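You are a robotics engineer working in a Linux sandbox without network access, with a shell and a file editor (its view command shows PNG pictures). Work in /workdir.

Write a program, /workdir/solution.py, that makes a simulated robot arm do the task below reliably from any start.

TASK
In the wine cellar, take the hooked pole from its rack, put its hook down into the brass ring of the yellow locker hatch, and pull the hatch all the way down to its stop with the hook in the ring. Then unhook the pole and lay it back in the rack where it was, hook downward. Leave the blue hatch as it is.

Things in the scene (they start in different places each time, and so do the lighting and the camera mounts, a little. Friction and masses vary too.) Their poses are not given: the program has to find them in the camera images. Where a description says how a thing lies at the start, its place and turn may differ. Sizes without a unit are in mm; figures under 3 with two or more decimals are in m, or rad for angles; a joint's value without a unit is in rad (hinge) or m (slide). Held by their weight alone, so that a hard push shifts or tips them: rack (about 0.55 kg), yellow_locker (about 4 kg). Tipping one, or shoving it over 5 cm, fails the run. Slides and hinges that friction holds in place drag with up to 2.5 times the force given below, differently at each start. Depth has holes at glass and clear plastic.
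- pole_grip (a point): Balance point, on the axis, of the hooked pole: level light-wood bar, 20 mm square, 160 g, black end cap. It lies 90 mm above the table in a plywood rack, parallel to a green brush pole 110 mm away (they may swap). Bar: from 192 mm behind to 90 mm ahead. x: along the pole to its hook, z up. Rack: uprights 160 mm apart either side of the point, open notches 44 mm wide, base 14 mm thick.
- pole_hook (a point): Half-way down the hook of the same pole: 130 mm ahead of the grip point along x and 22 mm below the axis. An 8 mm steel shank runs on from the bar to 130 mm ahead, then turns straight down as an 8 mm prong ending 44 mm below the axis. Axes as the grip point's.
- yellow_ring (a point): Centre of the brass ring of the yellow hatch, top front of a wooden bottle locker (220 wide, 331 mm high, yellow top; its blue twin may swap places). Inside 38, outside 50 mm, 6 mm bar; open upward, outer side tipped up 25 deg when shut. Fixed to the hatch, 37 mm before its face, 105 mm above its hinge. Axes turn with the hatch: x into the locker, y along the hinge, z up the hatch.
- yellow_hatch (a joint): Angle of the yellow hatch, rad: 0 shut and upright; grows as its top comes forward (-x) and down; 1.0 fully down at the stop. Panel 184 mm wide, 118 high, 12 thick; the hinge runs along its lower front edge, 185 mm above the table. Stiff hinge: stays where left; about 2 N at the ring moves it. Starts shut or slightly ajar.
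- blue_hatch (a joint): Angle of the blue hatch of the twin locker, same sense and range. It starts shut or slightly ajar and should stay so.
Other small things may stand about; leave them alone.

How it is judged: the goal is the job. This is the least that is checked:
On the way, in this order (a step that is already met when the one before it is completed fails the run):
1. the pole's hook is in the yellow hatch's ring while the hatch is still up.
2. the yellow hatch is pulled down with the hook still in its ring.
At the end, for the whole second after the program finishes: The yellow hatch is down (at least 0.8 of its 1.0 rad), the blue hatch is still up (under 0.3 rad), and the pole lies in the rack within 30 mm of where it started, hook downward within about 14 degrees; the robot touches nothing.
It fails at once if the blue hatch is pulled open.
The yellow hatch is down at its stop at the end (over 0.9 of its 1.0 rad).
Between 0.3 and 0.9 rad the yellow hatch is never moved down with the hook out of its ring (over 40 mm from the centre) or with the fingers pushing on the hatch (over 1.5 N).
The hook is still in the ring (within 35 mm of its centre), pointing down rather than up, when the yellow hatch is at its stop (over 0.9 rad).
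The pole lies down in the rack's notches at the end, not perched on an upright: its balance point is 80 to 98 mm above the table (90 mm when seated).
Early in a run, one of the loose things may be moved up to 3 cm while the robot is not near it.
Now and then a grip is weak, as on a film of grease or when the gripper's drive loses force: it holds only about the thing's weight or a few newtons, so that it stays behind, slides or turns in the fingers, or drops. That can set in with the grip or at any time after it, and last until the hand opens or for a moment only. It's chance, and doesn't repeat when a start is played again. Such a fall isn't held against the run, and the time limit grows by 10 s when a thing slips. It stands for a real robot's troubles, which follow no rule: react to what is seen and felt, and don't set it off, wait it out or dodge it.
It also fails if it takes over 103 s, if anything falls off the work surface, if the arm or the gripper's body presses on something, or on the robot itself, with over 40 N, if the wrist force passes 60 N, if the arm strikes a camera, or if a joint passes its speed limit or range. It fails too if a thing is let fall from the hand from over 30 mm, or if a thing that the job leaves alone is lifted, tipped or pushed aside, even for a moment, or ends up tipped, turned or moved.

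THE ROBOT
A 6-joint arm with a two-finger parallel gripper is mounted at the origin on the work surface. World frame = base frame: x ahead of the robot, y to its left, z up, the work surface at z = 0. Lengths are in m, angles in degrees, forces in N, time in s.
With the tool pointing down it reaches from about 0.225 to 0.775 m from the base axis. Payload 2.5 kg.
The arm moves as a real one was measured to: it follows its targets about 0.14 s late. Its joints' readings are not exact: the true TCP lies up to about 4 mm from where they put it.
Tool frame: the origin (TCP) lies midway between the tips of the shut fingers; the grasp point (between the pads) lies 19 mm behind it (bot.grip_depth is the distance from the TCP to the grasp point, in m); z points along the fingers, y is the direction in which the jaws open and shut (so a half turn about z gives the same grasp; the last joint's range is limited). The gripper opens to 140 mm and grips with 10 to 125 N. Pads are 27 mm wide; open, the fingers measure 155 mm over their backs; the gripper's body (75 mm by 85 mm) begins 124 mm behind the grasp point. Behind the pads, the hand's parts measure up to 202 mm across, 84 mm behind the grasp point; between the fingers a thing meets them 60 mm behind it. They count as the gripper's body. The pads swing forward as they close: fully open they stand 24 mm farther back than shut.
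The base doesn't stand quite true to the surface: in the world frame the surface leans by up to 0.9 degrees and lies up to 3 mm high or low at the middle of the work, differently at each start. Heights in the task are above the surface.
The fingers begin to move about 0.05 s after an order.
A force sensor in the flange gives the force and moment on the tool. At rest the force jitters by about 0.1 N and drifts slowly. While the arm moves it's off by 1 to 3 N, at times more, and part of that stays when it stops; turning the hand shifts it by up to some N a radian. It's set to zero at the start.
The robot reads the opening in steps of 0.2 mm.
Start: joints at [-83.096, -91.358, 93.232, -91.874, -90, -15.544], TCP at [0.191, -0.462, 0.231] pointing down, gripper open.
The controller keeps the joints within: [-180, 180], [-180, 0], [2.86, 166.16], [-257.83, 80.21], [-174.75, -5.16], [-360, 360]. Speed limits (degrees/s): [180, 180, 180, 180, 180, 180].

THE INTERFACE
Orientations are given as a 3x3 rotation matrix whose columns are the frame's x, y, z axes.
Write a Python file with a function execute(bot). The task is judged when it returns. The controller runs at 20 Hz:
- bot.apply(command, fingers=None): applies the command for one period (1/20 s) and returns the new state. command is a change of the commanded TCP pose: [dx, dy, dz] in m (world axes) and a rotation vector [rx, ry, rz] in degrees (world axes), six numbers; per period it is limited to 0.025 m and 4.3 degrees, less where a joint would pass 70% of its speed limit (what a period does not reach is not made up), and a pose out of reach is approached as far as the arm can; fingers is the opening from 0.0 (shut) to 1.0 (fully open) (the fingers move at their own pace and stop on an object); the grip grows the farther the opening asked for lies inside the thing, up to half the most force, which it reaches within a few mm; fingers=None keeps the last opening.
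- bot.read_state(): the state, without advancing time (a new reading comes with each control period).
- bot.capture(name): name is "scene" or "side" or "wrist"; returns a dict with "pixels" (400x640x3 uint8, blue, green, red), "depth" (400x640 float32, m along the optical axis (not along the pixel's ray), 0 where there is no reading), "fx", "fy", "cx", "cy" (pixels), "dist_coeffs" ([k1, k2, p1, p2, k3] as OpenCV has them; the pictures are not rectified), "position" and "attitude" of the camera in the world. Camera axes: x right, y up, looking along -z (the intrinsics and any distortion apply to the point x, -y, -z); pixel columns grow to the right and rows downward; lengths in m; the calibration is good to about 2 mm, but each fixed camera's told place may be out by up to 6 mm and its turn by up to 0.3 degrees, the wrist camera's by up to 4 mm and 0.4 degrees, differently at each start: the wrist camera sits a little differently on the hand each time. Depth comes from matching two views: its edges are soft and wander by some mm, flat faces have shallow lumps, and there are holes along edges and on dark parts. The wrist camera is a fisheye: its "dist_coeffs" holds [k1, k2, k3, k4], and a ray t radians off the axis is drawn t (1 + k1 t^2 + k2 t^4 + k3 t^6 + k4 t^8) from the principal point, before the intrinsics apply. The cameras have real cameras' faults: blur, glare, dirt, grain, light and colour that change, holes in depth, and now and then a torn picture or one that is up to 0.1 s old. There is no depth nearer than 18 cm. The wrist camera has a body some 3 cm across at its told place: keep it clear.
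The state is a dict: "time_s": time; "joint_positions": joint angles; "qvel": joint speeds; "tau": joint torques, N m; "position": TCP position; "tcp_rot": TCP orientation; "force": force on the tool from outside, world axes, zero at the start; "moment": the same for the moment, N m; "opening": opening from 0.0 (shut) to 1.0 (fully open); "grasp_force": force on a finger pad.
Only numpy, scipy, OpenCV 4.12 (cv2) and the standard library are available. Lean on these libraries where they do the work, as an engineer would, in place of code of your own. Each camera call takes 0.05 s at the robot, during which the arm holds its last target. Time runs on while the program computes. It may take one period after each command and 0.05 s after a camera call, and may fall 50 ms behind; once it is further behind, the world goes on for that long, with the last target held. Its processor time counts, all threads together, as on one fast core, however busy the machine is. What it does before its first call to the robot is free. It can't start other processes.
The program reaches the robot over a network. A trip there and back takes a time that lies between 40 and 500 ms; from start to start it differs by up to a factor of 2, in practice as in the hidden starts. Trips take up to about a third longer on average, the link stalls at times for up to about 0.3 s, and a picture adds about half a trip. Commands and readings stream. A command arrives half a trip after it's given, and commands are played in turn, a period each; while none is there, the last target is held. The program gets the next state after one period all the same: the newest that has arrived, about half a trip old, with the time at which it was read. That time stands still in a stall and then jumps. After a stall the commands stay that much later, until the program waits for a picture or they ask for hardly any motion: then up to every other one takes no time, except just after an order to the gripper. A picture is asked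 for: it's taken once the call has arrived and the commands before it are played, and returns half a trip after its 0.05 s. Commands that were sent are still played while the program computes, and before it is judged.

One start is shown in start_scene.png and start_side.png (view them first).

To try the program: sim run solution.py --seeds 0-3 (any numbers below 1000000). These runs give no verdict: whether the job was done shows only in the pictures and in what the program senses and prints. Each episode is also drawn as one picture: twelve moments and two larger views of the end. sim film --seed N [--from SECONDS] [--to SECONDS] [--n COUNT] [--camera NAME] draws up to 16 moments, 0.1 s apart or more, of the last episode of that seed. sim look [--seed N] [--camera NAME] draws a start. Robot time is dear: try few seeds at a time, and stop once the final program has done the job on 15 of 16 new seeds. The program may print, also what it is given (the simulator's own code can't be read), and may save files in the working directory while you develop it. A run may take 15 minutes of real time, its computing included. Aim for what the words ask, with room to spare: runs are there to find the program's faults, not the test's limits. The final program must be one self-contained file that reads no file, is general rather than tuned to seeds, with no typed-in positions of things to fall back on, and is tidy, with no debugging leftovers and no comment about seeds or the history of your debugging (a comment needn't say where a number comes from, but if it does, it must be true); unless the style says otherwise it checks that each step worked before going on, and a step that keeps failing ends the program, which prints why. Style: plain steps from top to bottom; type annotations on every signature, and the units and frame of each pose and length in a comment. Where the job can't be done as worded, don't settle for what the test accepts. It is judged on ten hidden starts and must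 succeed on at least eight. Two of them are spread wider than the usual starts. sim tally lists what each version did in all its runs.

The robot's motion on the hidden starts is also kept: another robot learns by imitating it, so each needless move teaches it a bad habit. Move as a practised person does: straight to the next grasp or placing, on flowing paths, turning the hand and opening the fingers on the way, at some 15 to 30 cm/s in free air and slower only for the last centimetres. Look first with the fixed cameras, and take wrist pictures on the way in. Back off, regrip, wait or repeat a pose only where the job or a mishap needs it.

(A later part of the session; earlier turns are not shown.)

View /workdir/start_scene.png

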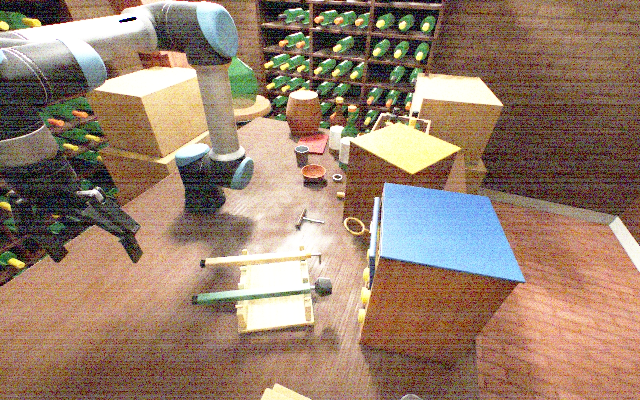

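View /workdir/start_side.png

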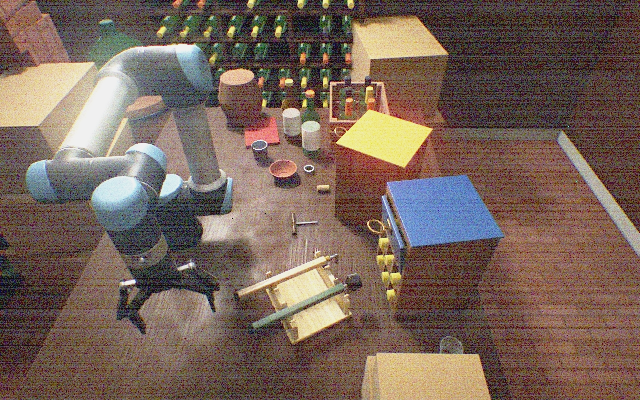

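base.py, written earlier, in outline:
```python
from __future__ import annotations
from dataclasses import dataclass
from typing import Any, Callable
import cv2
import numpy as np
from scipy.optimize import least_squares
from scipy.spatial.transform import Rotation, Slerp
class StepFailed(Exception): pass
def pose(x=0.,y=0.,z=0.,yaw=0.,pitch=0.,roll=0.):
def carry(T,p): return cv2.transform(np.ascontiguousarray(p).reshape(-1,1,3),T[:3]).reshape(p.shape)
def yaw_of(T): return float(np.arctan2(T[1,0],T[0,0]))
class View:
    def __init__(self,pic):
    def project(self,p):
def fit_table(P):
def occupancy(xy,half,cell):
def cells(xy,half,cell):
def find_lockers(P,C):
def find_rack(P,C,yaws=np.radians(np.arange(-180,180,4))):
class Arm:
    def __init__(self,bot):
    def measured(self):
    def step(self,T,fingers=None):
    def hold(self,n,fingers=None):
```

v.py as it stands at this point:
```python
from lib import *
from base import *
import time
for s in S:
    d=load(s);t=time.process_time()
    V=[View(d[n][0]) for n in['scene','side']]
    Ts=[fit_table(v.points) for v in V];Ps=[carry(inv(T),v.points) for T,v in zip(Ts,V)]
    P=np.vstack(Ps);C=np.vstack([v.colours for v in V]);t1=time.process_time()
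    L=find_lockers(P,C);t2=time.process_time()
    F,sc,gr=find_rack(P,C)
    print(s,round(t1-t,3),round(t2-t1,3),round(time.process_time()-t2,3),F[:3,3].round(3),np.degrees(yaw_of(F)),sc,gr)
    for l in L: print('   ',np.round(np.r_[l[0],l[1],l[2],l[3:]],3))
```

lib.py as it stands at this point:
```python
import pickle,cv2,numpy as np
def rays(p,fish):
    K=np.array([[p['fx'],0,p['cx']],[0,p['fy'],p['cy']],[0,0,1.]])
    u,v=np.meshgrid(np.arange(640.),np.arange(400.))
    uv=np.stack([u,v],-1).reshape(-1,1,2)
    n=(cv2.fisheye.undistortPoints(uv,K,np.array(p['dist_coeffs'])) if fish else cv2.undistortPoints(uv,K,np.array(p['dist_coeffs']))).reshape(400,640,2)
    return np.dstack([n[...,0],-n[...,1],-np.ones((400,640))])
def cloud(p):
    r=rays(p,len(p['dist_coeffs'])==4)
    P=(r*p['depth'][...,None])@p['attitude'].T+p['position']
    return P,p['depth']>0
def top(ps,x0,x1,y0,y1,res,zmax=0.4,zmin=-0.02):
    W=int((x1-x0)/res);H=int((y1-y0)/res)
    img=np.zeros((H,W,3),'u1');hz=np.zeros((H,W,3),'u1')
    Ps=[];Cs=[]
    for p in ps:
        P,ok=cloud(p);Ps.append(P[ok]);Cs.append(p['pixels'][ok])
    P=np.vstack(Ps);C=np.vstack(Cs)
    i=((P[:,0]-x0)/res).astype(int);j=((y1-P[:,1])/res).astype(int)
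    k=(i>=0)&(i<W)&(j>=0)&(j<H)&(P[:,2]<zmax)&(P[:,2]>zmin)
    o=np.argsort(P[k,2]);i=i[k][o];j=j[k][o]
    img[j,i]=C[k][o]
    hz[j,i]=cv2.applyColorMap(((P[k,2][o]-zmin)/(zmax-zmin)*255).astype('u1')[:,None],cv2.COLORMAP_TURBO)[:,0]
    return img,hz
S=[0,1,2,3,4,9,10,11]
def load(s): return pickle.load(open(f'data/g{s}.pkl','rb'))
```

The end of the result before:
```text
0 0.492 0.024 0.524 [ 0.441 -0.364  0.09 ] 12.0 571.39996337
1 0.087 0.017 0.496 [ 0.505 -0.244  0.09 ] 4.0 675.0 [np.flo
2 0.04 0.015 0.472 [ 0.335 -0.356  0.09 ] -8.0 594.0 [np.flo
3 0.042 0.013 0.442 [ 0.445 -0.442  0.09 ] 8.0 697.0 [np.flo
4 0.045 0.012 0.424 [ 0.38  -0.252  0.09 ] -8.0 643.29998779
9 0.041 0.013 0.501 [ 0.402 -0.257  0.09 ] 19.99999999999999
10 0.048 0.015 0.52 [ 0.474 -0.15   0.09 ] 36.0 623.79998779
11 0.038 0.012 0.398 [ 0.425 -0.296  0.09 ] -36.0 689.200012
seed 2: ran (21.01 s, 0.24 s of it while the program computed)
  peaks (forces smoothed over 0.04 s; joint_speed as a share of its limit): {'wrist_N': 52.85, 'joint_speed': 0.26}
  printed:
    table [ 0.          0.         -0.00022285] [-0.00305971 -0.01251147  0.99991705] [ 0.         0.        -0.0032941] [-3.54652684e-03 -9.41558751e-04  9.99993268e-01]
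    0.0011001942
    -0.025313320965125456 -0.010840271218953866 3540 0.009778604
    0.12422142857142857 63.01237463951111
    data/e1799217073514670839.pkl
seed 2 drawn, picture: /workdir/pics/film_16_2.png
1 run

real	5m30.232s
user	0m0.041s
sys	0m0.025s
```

```bash
cd /workdir; mv data/e1799217073514670839.pkl data/e2.pkl; cat > show.py <<'E'
import pickle,cv2,sys,numpy as np
d=pickle.load(open(sys.argv[1],'rb'))
ims=[]
for tag,p,*_ in d['pics']:
    if len(sys.argv)>2 and tag not in sys.argv[2:]: continue
    if tag in('scene','side') and len(sys.argv)==2: continue
    a=p['pixels'].copy();cv2.putText(a,tag,(5,20),0,.7,(255,255,255),2)
    z=p['depth'];c=cv2.applyColorMap(np.clip((z-0.17)*255/0.25,0,255).astype('u1'),cv2.COLORMAP_TURBO); c[z==0]=0
    ims+=[a,c]
while len(ims)%4: ims.append(ims[0]*0)
im=np.vstack([np.hstack(ims[i:i+4]) for i in range(0,len(ims),4)])
cv2.imwrite('pics/m0.png',cv2.resize(im,None,fx=.78,fy=.78,interpolation=cv2.INTER_AREA))
E
python3 show.py data/e2.pkl
python3 - <<'E'
import pickle,numpy as np
np.set_printoptions(precision=3,suppress=True,linewidth=200)
d=pickle.load(open('/workdir/data/e2.pkl','rb'))
for T,s in d['log'][::3]: print(round(s['time_s'],2),T[:3,3],(s['position']-T[:3,3])*1e3,s['force'].round(1),s['moment'],round(s['opening']*140,1),round(s['grasp_force']))
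E
```

View /workdir/pics/m0.png

View /workdir/pics/film_16_2.png

```text
1.03 [ 0.191 -0.462  0.231] [-0.146 -0.105  0.03 ] [ 0.3  0.1 -0. ] [-0.003 -0.005 -0.001] 140.1 0
1.18 [ 0.196 -0.458  0.23 ] [-5.553 -4.004  1.125] [ 0.2 -0.2 -0.2] [ 0.002  0.006 -0.002] 140.1 0
1.33 [ 0.214 -0.445  0.227] [-23.007 -16.613   4.681] [ 0.  -0.5 -0.4] [-0.022  0.008 -0.005] 132.0 0
1.43 [ 0.237 -0.429  0.222] [-45.403 -32.745   9.195] [ 0.  -0.8 -0.4] [-0.027  0.027  0.001] 109.4 0
1.64 [ 0.26  -0.413  0.217] [-58.711 -42.416  11.833] [ 0.3 -0.8 -0.2] [0.038 0.01  0.005] 69.9 0
1.79 [ 0.283 -0.396  0.213] [-65.643 -47.55   13.285] [-0.9 -0.7 -0.3] [-0.005  0.083  0.003] 69.9 0
1.95 [ 0.306 -0.379  0.208] [-65.461 -47.443  13.293] [-1.4  0.2 -0.2] [0.06  0.103 0.003] 69.9 0
2.05 [ 0.326 -0.365  0.204] [-70.898 -51.377  14.41 ] [ 0.1 -0.6  0.3] [0.072 0.145 0.003] 69.9 0
2.23 [ 0.336 -0.357  0.202] [-54.025 -39.214  10.981] [-0.5  1.  -0.3] [ 0.068  0.205 -0.003] 69.9 0
2.38 [ 0.337 -0.357  0.202] [-31.016 -22.611   6.3  ] [-1.1  0.4  0.1] [0.057 0.245 0.002] 69.9 0
2.49 [ 0.337 -0.357  0.202] [-16.306 -11.915   3.306] [-0.3  1.3 -0. ] [0.097 0.238 0.   ] 69.9 0
3.12 [ 0.337 -0.357  0.198] [0.033 0.313 3.244] [-0.5  0.9 -0.2] [ 0.024  0.326 -0.012] 69.9 0
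3.27 [ 0.337 -0.359  0.181] [ 0.255  2.022 20.972] [-0.6  0.8 -0.2] [ 0.019  0.333 -0.005] 69.9 0
3.42 [ 0.336 -0.362  0.152] [ 0.597  4.684 49.017] [0.1 0.6 0.5] [ 0.025  0.324 -0.002] 55.9 0
3.58 [ 0.336 -0.364  0.123] [ 0.954  6.453 70.278] [0.1 0.9 2.1] [0.014 0.308 0.006] 55.9 0
3.69 [ 0.336 -0.366  0.1  ] [ 1.009  6.93  80.731] [-0.1  1.   2.1] [0.019 0.304 0.   ] 55.9 0
3.83 [ 0.336 -0.366  0.086] [ 0.765  4.707 70.732] [-0.7  1.5  1.3] [ 0.01   0.326 -0.006] 55.9 0
4.0 [ 0.336 -0.366  0.077] [ 0.306  1.747 49.027] [0.6 1.8 0.2] [0.006 0.353 0.   ] 55.9 0
4.17 [ 0.336 -0.366  0.073] [-0.024  0.133 27.162] [-1.3  1.1  0.4] [-0.004  0.349 -0.005] 55.9 0
4.33 [ 0.336 -0.366  0.073] [-0.04  -0.098 13.39 ] [ 0.7  0.8 -0.1] [0.017 0.351 0.004] 55.9 0
4.45 [ 0.336 -0.366  0.073] [-0.029  0.02   5.336] [0.1 1.8 0.4] [ 0.01   0.349 -0.004] 55.9 0
4.62 [ 0.336 -0.366  0.073] [-0.031  0.065  0.65 ] [0.1 1.1 0.5] [ 0.017  0.342 -0.008] 55.9 0
4.73 [ 0.336 -0.366  0.073] [-0.012  0.03   0.121] [0.3 1.2 1.1] [0.012 0.345 0.007] 33.7 0
4.92 [ 0.336 -0.366  0.073] [ 0.137 -0.214  0.337] [-0.2  2.1  5.5] [0.28  0.285 0.082] 17.4 63
5.08 [ 0.336 -0.366  0.073] [ 0.14  -0.221  0.346] [-0.4  2.   5.5] [0.289 0.288 0.084] 17.4 63
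5.69 [ 0.336 -0.366  0.075] [ 0.141 -0.185 -2.113] [-0.4  2.4  5.7] [0.293 0.288 0.091] 17.4 63
5.84 [ 0.336 -0.366  0.088] [  0.185  -0.025 -15.458] [-0.2  2.2  5.6] [0.286 0.294 0.085] 17.4 63
5.97 [ 0.336 -0.366  0.11 ] [  0.112   0.456 -37.003] [ 0.   1.3 -1.3] [ 0.029  0.432 -0.004] 17.4 62
6.12 [ 0.336 -0.367  0.131] [  0.009   0.915 -52.93 ] [-0.4  1.1 -2.5] [ 0.036  0.442 -0.002] 17.4 62
6.25 [ 0.336 -0.367  0.141] [  0.049   0.798 -50.366] [ 0.   0.3 -2.4] [0.032 0.423 0.003] 17.4 62
6.44 [ 0.336 -0.367  0.143] [  0.09    0.234 -25.027] [-0.1  1.3 -1.2] [ 0.036  0.4   -0.002] 17.4 62
6.59 [ 0.336 -0.367  0.143] [ 0.07  -0.024 -9.209] [-0.2  1.2 -1.5] [ 0.038  0.399 -0.005] 17.4 62
7.18 [ 0.335 -0.367  0.146] [ 1.137 -0.049 -4.043] [-0.2  1.1 -1.5] [0.034 0.408 0.001] 17.4 62
7.33 [ 0.328 -0.366  0.168] [  7.661  -0.859 -25.313] [ 0.1  1.2 -1.9] [0.033 0.411 0.001] 17.4 62
7.53 [ 0.317 -0.365  0.202] [ 18.025  -2.112 -59.184] [ 0.4  1.  -1.5] [ 0.019  0.389 -0.005] 17.4 62
7.69 [ 0.307 -0.363  0.238] [ 25.95   -3.228 -86.126] [ 0.   0.8 -3.4] [0.048 0.385 0.001] 17.4 62
7.83 [ 0.302 -0.354  0.269] [  25.546  -11.462 -101.087] [-0.2  0.5 -2.7] [0.042 0.381 0.006] 17.4 62
7.97 [ 0.311 -0.331  0.291] [  7.628 -34.21  -92.846] [-0.3  0.8 -1.6] [ 0.031  0.405 -0.002] 17.4 62
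8.12 [ 0.326 -0.301  0.308] [-16.458 -62.45  -77.436] [-0.   1.1 -0.6] [-0.034  0.457 -0.02 ] 17.4 62
8.28 [ 0.34  -0.271  0.326] [-36.132 -82.988 -60.14 ] [-1.3 -0.2 -1.1] [-0.122  0.529 -0.038] 17.4 62
8.43 [ 0.354 -0.242  0.343] [-43.784 -92.137 -55.841] [ 0.2 -0.4 -1.1] [-0.052  0.482 -0.012] 17.4 62
8.58 [ 0.365 -0.22   0.356] [-40.466 -84.146 -49.344] [-0.1  0.3 -2.9] [ 0.012  0.414 -0.012] 17.4 62
8.69 [ 0.368 -0.213  0.36 ] [-33.233 -69.213 -40.456] [-0.2  0.1 -2.1] [ 0.01   0.411 -0.002] 17.4 62
8.88 [ 0.368 -0.213  0.36 ] [-15.884 -33.506 -19.531] [ 0.4  0.9 -2. ] [0.066 0.363 0.02 ] 17.4 62
9.49 [ 0.369 -0.213  0.359] [-0.815  0.06   0.117] [-0.5  0.7 -1.7] [-0.011  0.414 -0.   ] 17.4 62
9.62 [ 0.378 -0.213  0.357] [-9.383  0.398  2.954] [-0.5  0.7 -1.7] [-0.011  0.413 -0.007] 17.4 62
9.78 [ 0.392 -0.214  0.352] [-23.704   0.938   7.706] [-0.9  0.7 -1.5] [-0.011  0.458 -0.001] 17.4 62
9.93 [ 0.398 -0.214  0.35 ] [-27.604   1.081   8.979] [-1.2  0.5 -1.9] [-0.006  0.485 -0.017] 17.4 62
10.09 [ 0.398 -0.214  0.35 ] [-19.226   0.665   6.343] [-0.2  0.7 -1.1] [-0.014  0.468 -0.003] 17.4 62
11.07 [ 0.398 -0.214  0.35 ] [-0.148  0.045 -0.247] [-0.4  1.  -1.4] [-0.022  0.411 -0.005] 17.4 62
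11.27 [ 0.402 -0.214  0.354] [-3.585  0.243 -4.283] [-0.4  0.7 -1.4] [-0.013  0.417 -0.01 ] 17.4 62
11.42 [ 0.413 -0.215  0.367] [-14.645   0.877 -17.273] [-0.3  1.2 -1.5] [-0.019  0.412 -0.003] 17.4 62
11.59 [ 0.424 -0.215  0.38 ] [-24.841   1.473 -29.275] [-0.6  1.4 -2.5] [-0.029  0.478 -0.015] 17.4 62
11.74 [ 0.428 -0.216  0.385] [-23.982   1.425 -28.197] [-0.9  1.7 -1.9] [-0.007  0.52  -0.001] 17.4 62
11.85 [ 0.428 -0.216  0.385] [-17.802   1.06  -20.857] [-0.2  0.7 -1.6] [-0.009  0.452 -0.008] 17.4 62
12.48 [ 0.428 -0.216  0.385] [ 0.086  0.03  -0.126] [-0.2  1.1 -1.8] [-0.015  0.415 -0.006] 17.4 62
12.56 [ 0.423 -0.215  0.383] [ 5.225 -0.204  1.182] [-0.4  1.2 -1.6] [-0.015  0.405 -0.005] 17.4 62
12.77 [ 0.406 -0.215  0.379] [21.861 -0.985  5.398] [-0.2  1.2 -1.7] [-0.016  0.406 -0.005] 17.4 62
12.93 [ 0.385 -0.214  0.374] [41.795 -1.897 10.382] [ 0.2  0.9 -1.2] [-0.018  0.328 -0.001] 17.4 62
13.06 [ 0.364 -0.214  0.368] [54.732 -1.36  14.315] [ 1.4  1.  -1.2] [-0.018  0.298  0.004] 17.4 62
13.19 [ 0.35  -0.226  0.357] [53.08  11.828 21.436] [ 0.6  0.4 -1.9] [-0.008  0.369 -0.001] 17.4 62
13.38 [ 0.345 -0.255  0.339] [30.859 41.352 32.1  ] [-0.2  0.9 -1.7] [0.033 0.449 0.011] 17.4 62
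13.52 [ 0.342 -0.287  0.32 ] [17.269 69.84  44.482] [-0.6  2.3 -0.8] [0.133 0.509 0.023] 17.4 62
13.68 [ 0.339 -0.32   0.301] [ 9.005 82.095 49.062] [-0.2  2.1 -0.9] [0.109 0.47  0.021] 17.4 62
13.81 [ 0.337 -0.35   0.281] [ 7.978 87.774 54.47 ] [-0.4  1.3 -0.6] [0.017 0.427 0.005] 17.4 62
13.9 [ 0.336 -0.366  0.253] [ 7.445 84.649 71.047] [ 0.4  1.9 -0.7] [0.008 0.415 0.002] 17.4 62
14.13 [ 0.336 -0.368  0.217] [ 3.33 38.14 78.01] [ 0.6  1.6 -0.1] [-0.026  0.409 -0.015] 17.4 62
14.23 [ 0.336 -0.367  0.179] [  1.69   19.683 101.383] [-0.5  0.7 -0.8] [-0.109  0.412 -0.03 ] 17.4 62
14.43 [ 0.336 -0.367  0.147] [ 0.033  1.091 96.025] [-0.6 -0.1 -1. ] [-0.078  0.409 -0.03 ] 17.4 62
14.57 [ 0.336 -0.367  0.134] [-0.095 -0.973 77.797] [-0.6  1.6 -0.3] [ 0.001  0.407 -0.004] 17.4 62
14.7 [ 0.336 -0.367  0.133] [ 0.002 -0.83  46.199] [ 0.3  1.  -0.8] [0.027 0.415 0.01 ] 17.4 62
15.33 [ 0.336 -0.367  0.133] [-0.063  0.1   -0.071] [-0.8  1.4 -0.8] [ 0.024  0.405 -0.015] 17.4 62
15.48 [ 0.336 -0.367  0.131] [-0.062  0.076  1.678] [-0.5  1.2 -0.7] [ 0.026  0.418 -0.003] 17.4 62
15.64 [ 0.336 -0.367  0.125] [-0.079  0.004  7.402] [-0.6  1.3 -0.6] [ 0.026  0.407 -0.013] 17.4 62
15.79 [ 0.336 -0.367  0.118] [-0.089 -0.11  14.402] [-0.7  1.3 -0.5] [ 0.019  0.4   -0.015] 17.4 62
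15.94 [ 0.336 -0.366  0.11 ] [-0.091 -0.209 19.001] [ 0.1  1.5 -0.3] [ 0.018  0.405 -0.006] 17.4 62
16.08 [ 0.336 -0.366  0.103] [-0.12  -0.173 21.518] [-0.4  1.4 -0.5] [ 0.02   0.41  -0.011] 17.4 62
16.23 [ 0.336 -0.366  0.095] [-0.114 -0.215 22.532] [-0.1  0.5 -0.7] [ 0.024  0.416 -0.003] 17.4 62
16.38 [ 0.336 -0.366  0.088] [-0.127 -0.204 22.586] [ 0.2  0.8 -1.5] [ 0.027  0.416 -0.001] 17.4 62
16.51 [ 0.336 -0.366  0.08 ] [-0.123 -0.21  23.434] [ 0.2  0.7 -0.9] [ 0.025  0.42  -0.007] 17.4 62
16.7 [ 0.336 -0.366  0.073] [-0.116 -0.172 20.642] [-0.3  1.1 -0.8] [0.025 0.415 0.001] 17.4 62
16.79 [ 0.336 -0.366  0.07 ] [-0.112 -0.155 19.384] [-0.1  0.6 -1.3] [0.026 0.413 0.001] 17.4 62
17.0 [ 0.336 -0.366  0.07 ] [-0.087 -0.031  9.69 ] [ 0.3  0.6 -1.8] [ 0.034  0.419 -0.003] 17.4 62
17.07 [ 0.336 -0.366  0.07 ] [-0.097  0.044  6.728] [ 0.1  1.7 -1.9] [ 0.02   0.418 -0.013] 17.4 62
17.28 [ 0.336 -0.366  0.07 ] [ 0.428 -0.83   2.968] [-8.8 11.6 38.2] [3.359 1.074 0.537] 17.4 67
17.43 [ 0.336 -0.366  0.07 ] [ 0.77  -1.437  2.854] [-11.2  14.6  48.7] [4.324 1.244 0.686] 17.4 68
17.56 [ 0.336 -0.366  0.07 ] [ 0.802 -1.507  2.846] [-11.3  15.3  49.9] [4.49  1.301 0.707] 17.4 68
17.72 [ 0.336 -0.366  0.07 ] [ 0.806 -1.502  2.84 ] [-11.4  15.4  49.8] [4.524 1.334 0.717] 17.4 68
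17.9 [ 0.336 -0.366  0.07 ] [ 0.548 -1.062  1.925] [-0.1  0.9 -0.4] [ 0.018  0.296 -0.01 ] 25.2 0
18.0 [ 0.336 -0.366  0.07 ] [ 0.004 -0.02  -0.018] [0.1 0.9 0.4] [0.023 0.349 0.002] 50.1 0
18.11 [ 0.336 -0.366  0.077] [ 0.022  0.09  -7.244] [0.  1.1 0.5] [ 0.013  0.343 -0.   ] 55.9 0
18.27 [ 0.336 -0.366  0.1  ] [  0.09    0.381 -30.191] [0.2 1.2 0.7] [ 0.018  0.345 -0.004] 55.9 0
18.5 [ 0.336 -0.367  0.13 ] [  0.135   0.821 -59.021] [-0.   1.8 -0.4] [ 0.011  0.34  -0.002] 55.9 0
18.65 [ 0.336 -0.367  0.157] [  0.119   1.132 -77.003] [ 0.3  0.9 -0.9] [0.038 0.357 0.013] 55.9 0
18.71 [ 0.336 -0.367  0.171] [  0.188   1.161 -83.301] [-0.2  1.6 -0.9] [ 0.026  0.343 -0.006] 55.9 0
18.94 [ 0.336 -0.367  0.173] [  0.247   0.231 -42.406] [-0.1  1.8 -0.4] [ 0.026  0.333 -0.008] 55.9 0
18.97 [ 0.336 -0.367  0.173] [  0.238   0.143 -37.608] [ 0.   1.9 -0.6] [ 0.026  0.326 -0.011] 55.9 0
```

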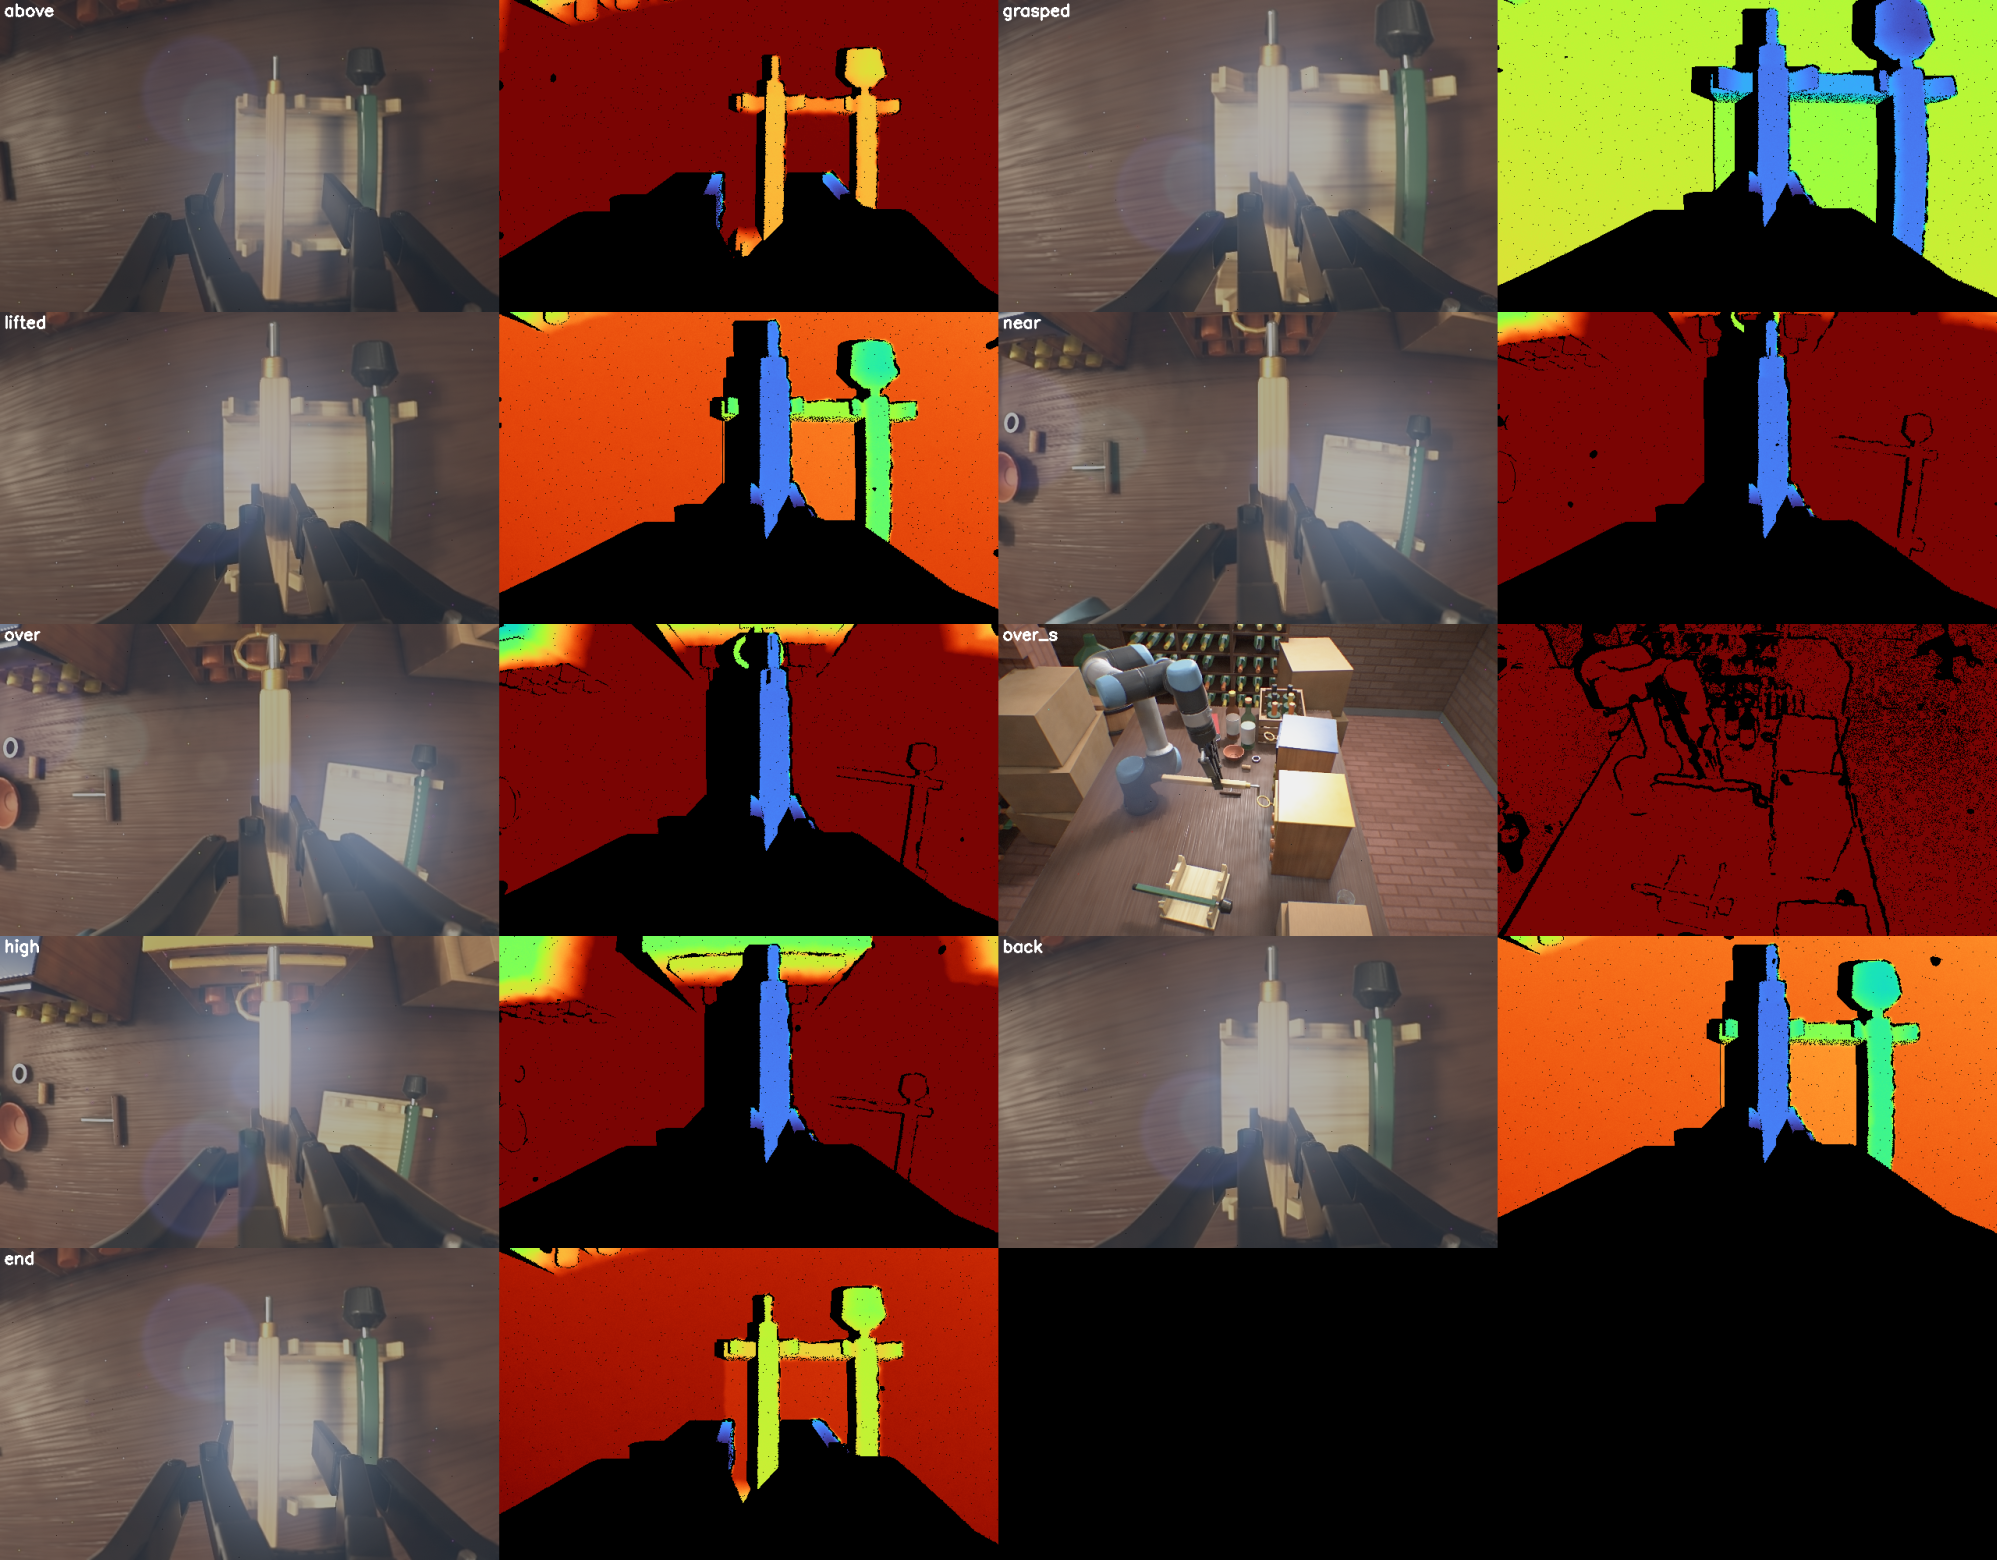

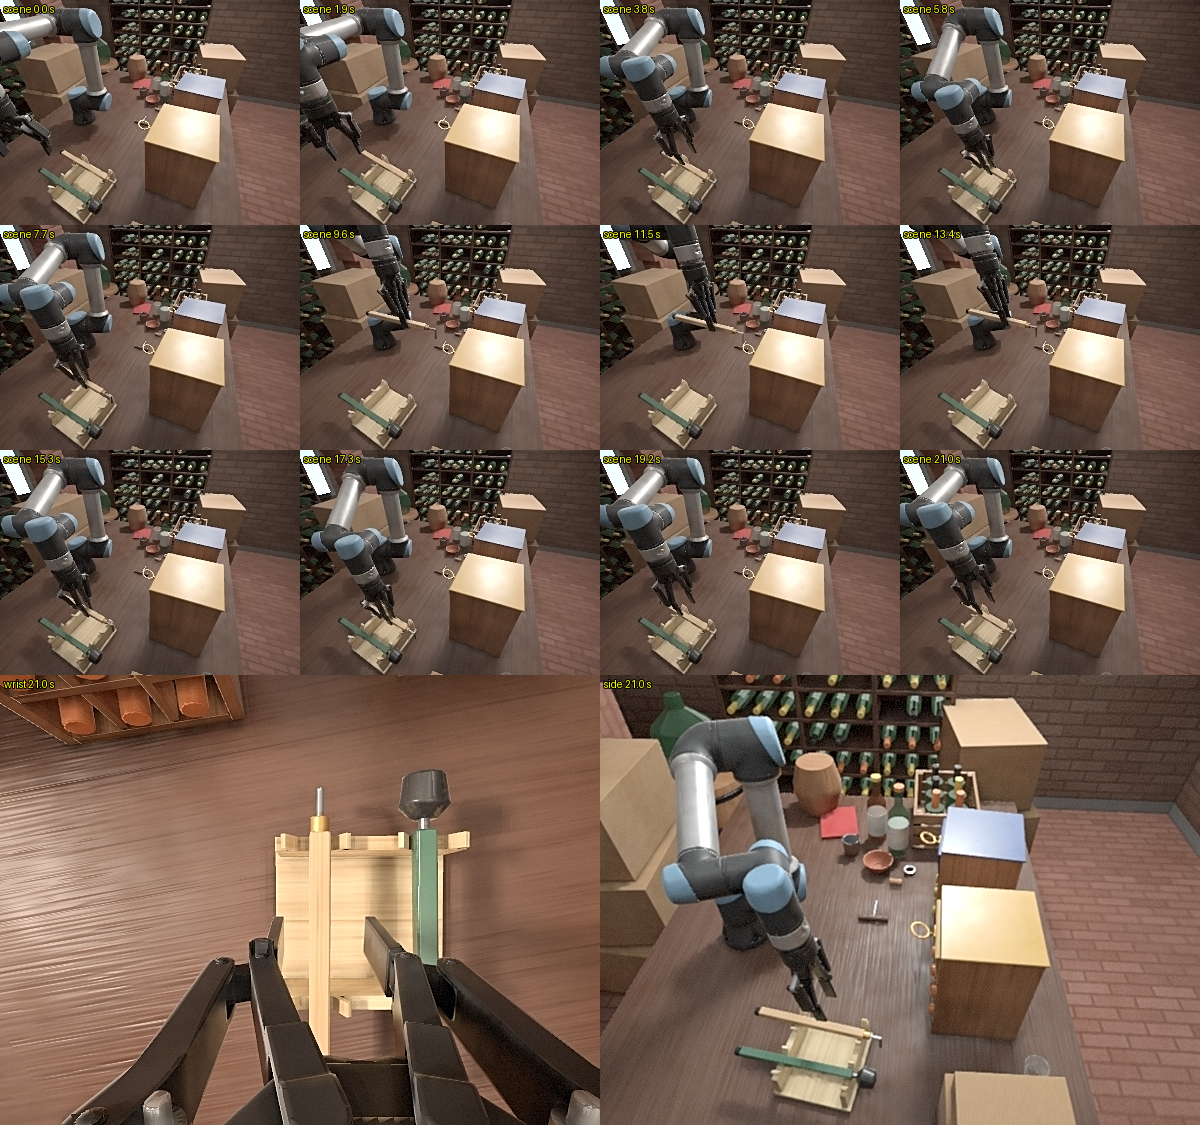

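```bash
cd /workdir; cat > v.py <<'E'
from base import *
import pickle
d=pickle.load(open('data/e2.pkl','rb'));pics={t[0]:t for t in d['pics']}
def plot(Q,C,ax,lim,sc):
    (a0,a1),(b0,b1)=lim;im=np.full((int((b1-b0)*sc),int((a1-a0)*sc),3),40,'u1')
    for g in np.arange(np.ceil(a0*100),a1*100): cv2.line(im,(int((g/100-a0)*sc),0),(int((g/100-a0)*sc),9999),(160,0,0) if g==0 else (70,70,70))
    for g in np.arange(np.ceil(b0*100),b1*100): cv2.line(im,(0,int((b1-g/100)*sc)),(9999,int((b1-g/100)*sc)),(160,0,0) if g==0 else (70,70,70))
    for q,c in zip(Q,C): cv2.circle(im,(int((q[ax[0]]-a0)*sc),int((b1-q[ax[1]])*sc)),1,tuple(min(255,int(x*1.5)) for x in c),-1)
    return im
if __name__=='__main__':
    rows=[]
    for tag in['above','lifted','over']:
        _,p,T,s=pics[tag];v=View(p);F=d['pole'] if tag=='above' else T@inv(d['hand'])
        Q=carry(inv(F),v.points);k=(abs(Q[:,1])<.03)&(abs(Q[:,2])<.03)
        rows.append(np.hstack([plot(Q[k],v.colours[k],(0,i),((-.08,.16),(-.03,.03)),4000) for i in(1,2)]))
    r=[]
    for tag in['over','high']:
        v=View(pics[tag][1]);Q=carry(inv(d['locker']@pose(-.16,0,.29)),v.points);k=(abs(Q[:,1])<.12)&(Q[:,2]<.05)&(Q[:,2]>-.12)
        k2=k&(Q[:,2]>-.03)
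        r+=[plot(Q[k2],v.colours[k2],(0,1),((-.04,.08),(-.12,.12)),4000),plot(Q[k],v.colours[k],(0,2),((-.04,.08),(-.16,.08)),4000)]
    cv2.imwrite('pics/m0.png',np.vstack(rows+[np.hstack(r)]))
E
python3 v.py
```

View /workdir/pics/m0.png

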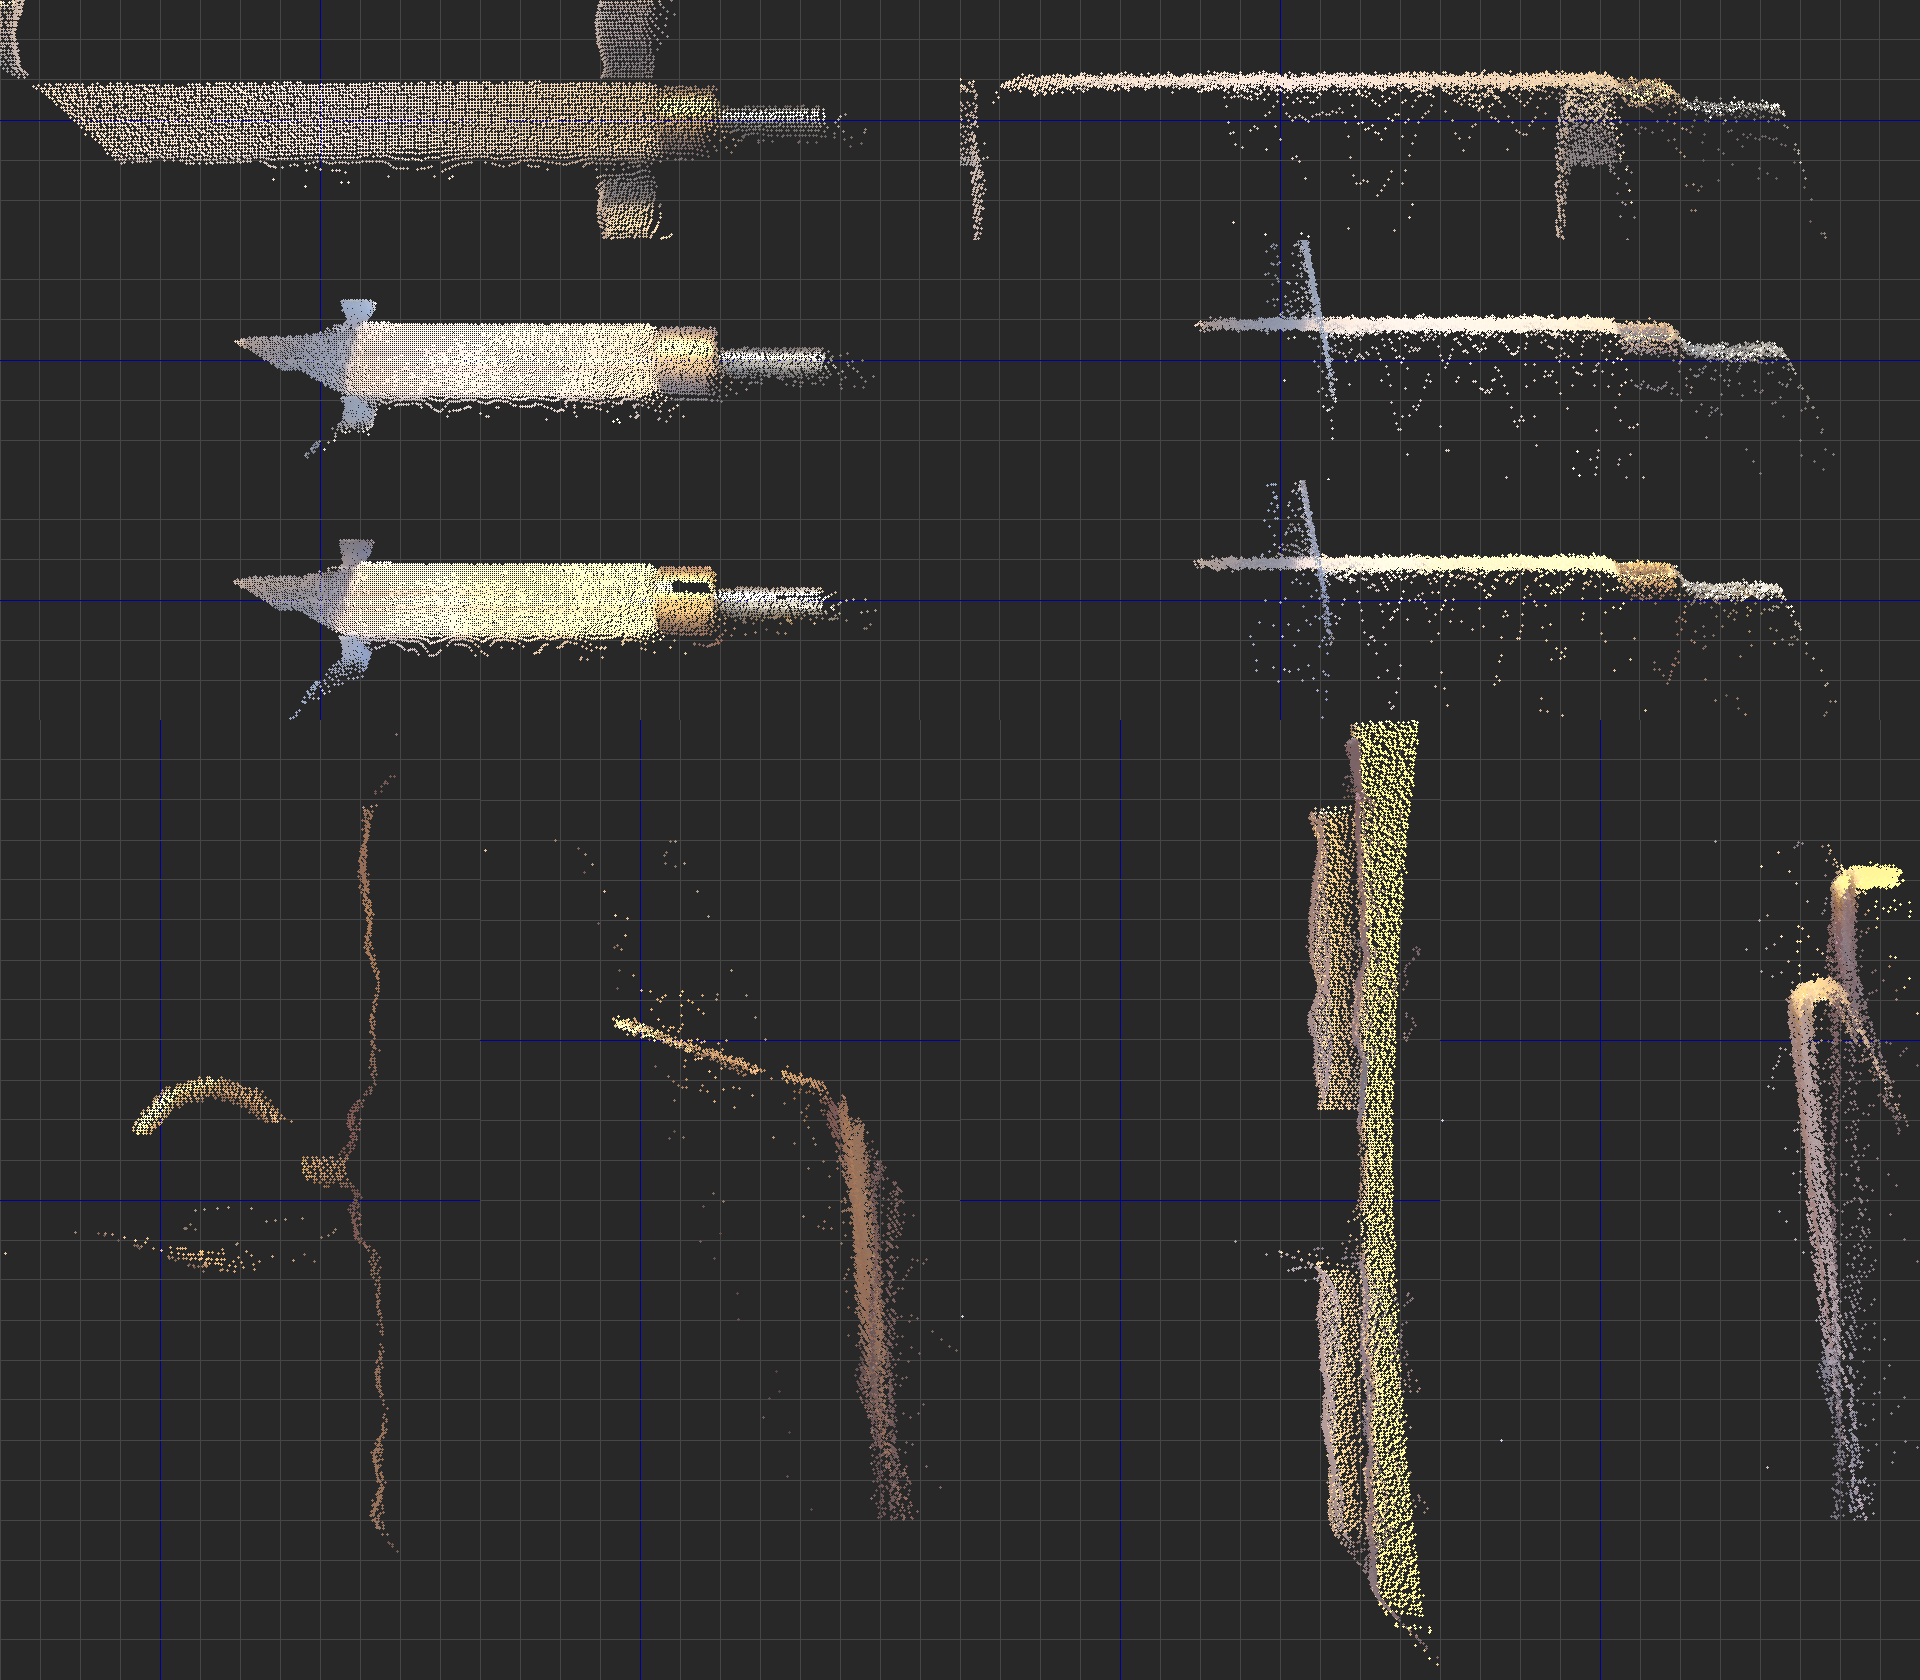

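```bash
cd /workdir; cat > v2.py <<'E'
from v import *
import lib
r=[]
_,p,T,s=pics['over_s'];v=View(p)
for v,T in[(v,T),(View(pics['scene'][1]),pics['scene'][2]),(View(pics['side'][1]),pics['side'][2])]:
    Q=carry(inv(T),v.points)*[1,1,-1];k=(abs(Q[:,0])<.12)&(abs(Q[:,1])<.12)&(Q[:,2]>-.02)&(Q[:,2]<.42)
    r+=[plot(Q[k],v.colours[k]*.5+100,(i,2),((-.11,.11),(-.02,.42)),1400) for i in(0,1)]
a=np.hstack(r)
Q=[];C=[]
for t in['back','lifted','end']:
    v=View(pics[t][1]);q=carry(inv(d['pole']),v.points);k=(abs(q[:,0]-.077)<.005)&(q[:,2]<.03);Q+=[q[k]];C+=[v.colours[k]]
b=plot(np.vstack(Q),np.vstack(C),(1,2),((-.18,.08),(-.04,.03)),7000)
b=cv2.resize(b,(a.shape[1],b.shape[0]))
c=cv2.resize(pics['near'][1]['pixels'][130:290,380:600],None,fx=3,fy=3,interpolation=cv2.INTER_CUBIC)
e=cv2.resize(pics['over_s'][1]['pixels'][90:250,170:390],None,fx=3,fy=3,interpolation=cv2.INTER_CUBIC)
c=np.hstack([c,e]);c=np.hstack([c,np.zeros((480,a.shape[1]-c.shape[1],3),'u1')])
cv2.imwrite('pics/m0.png',np.vstack([a,b,c]))
E
python3 v2.py
```

View /workdir/pics/m0.png

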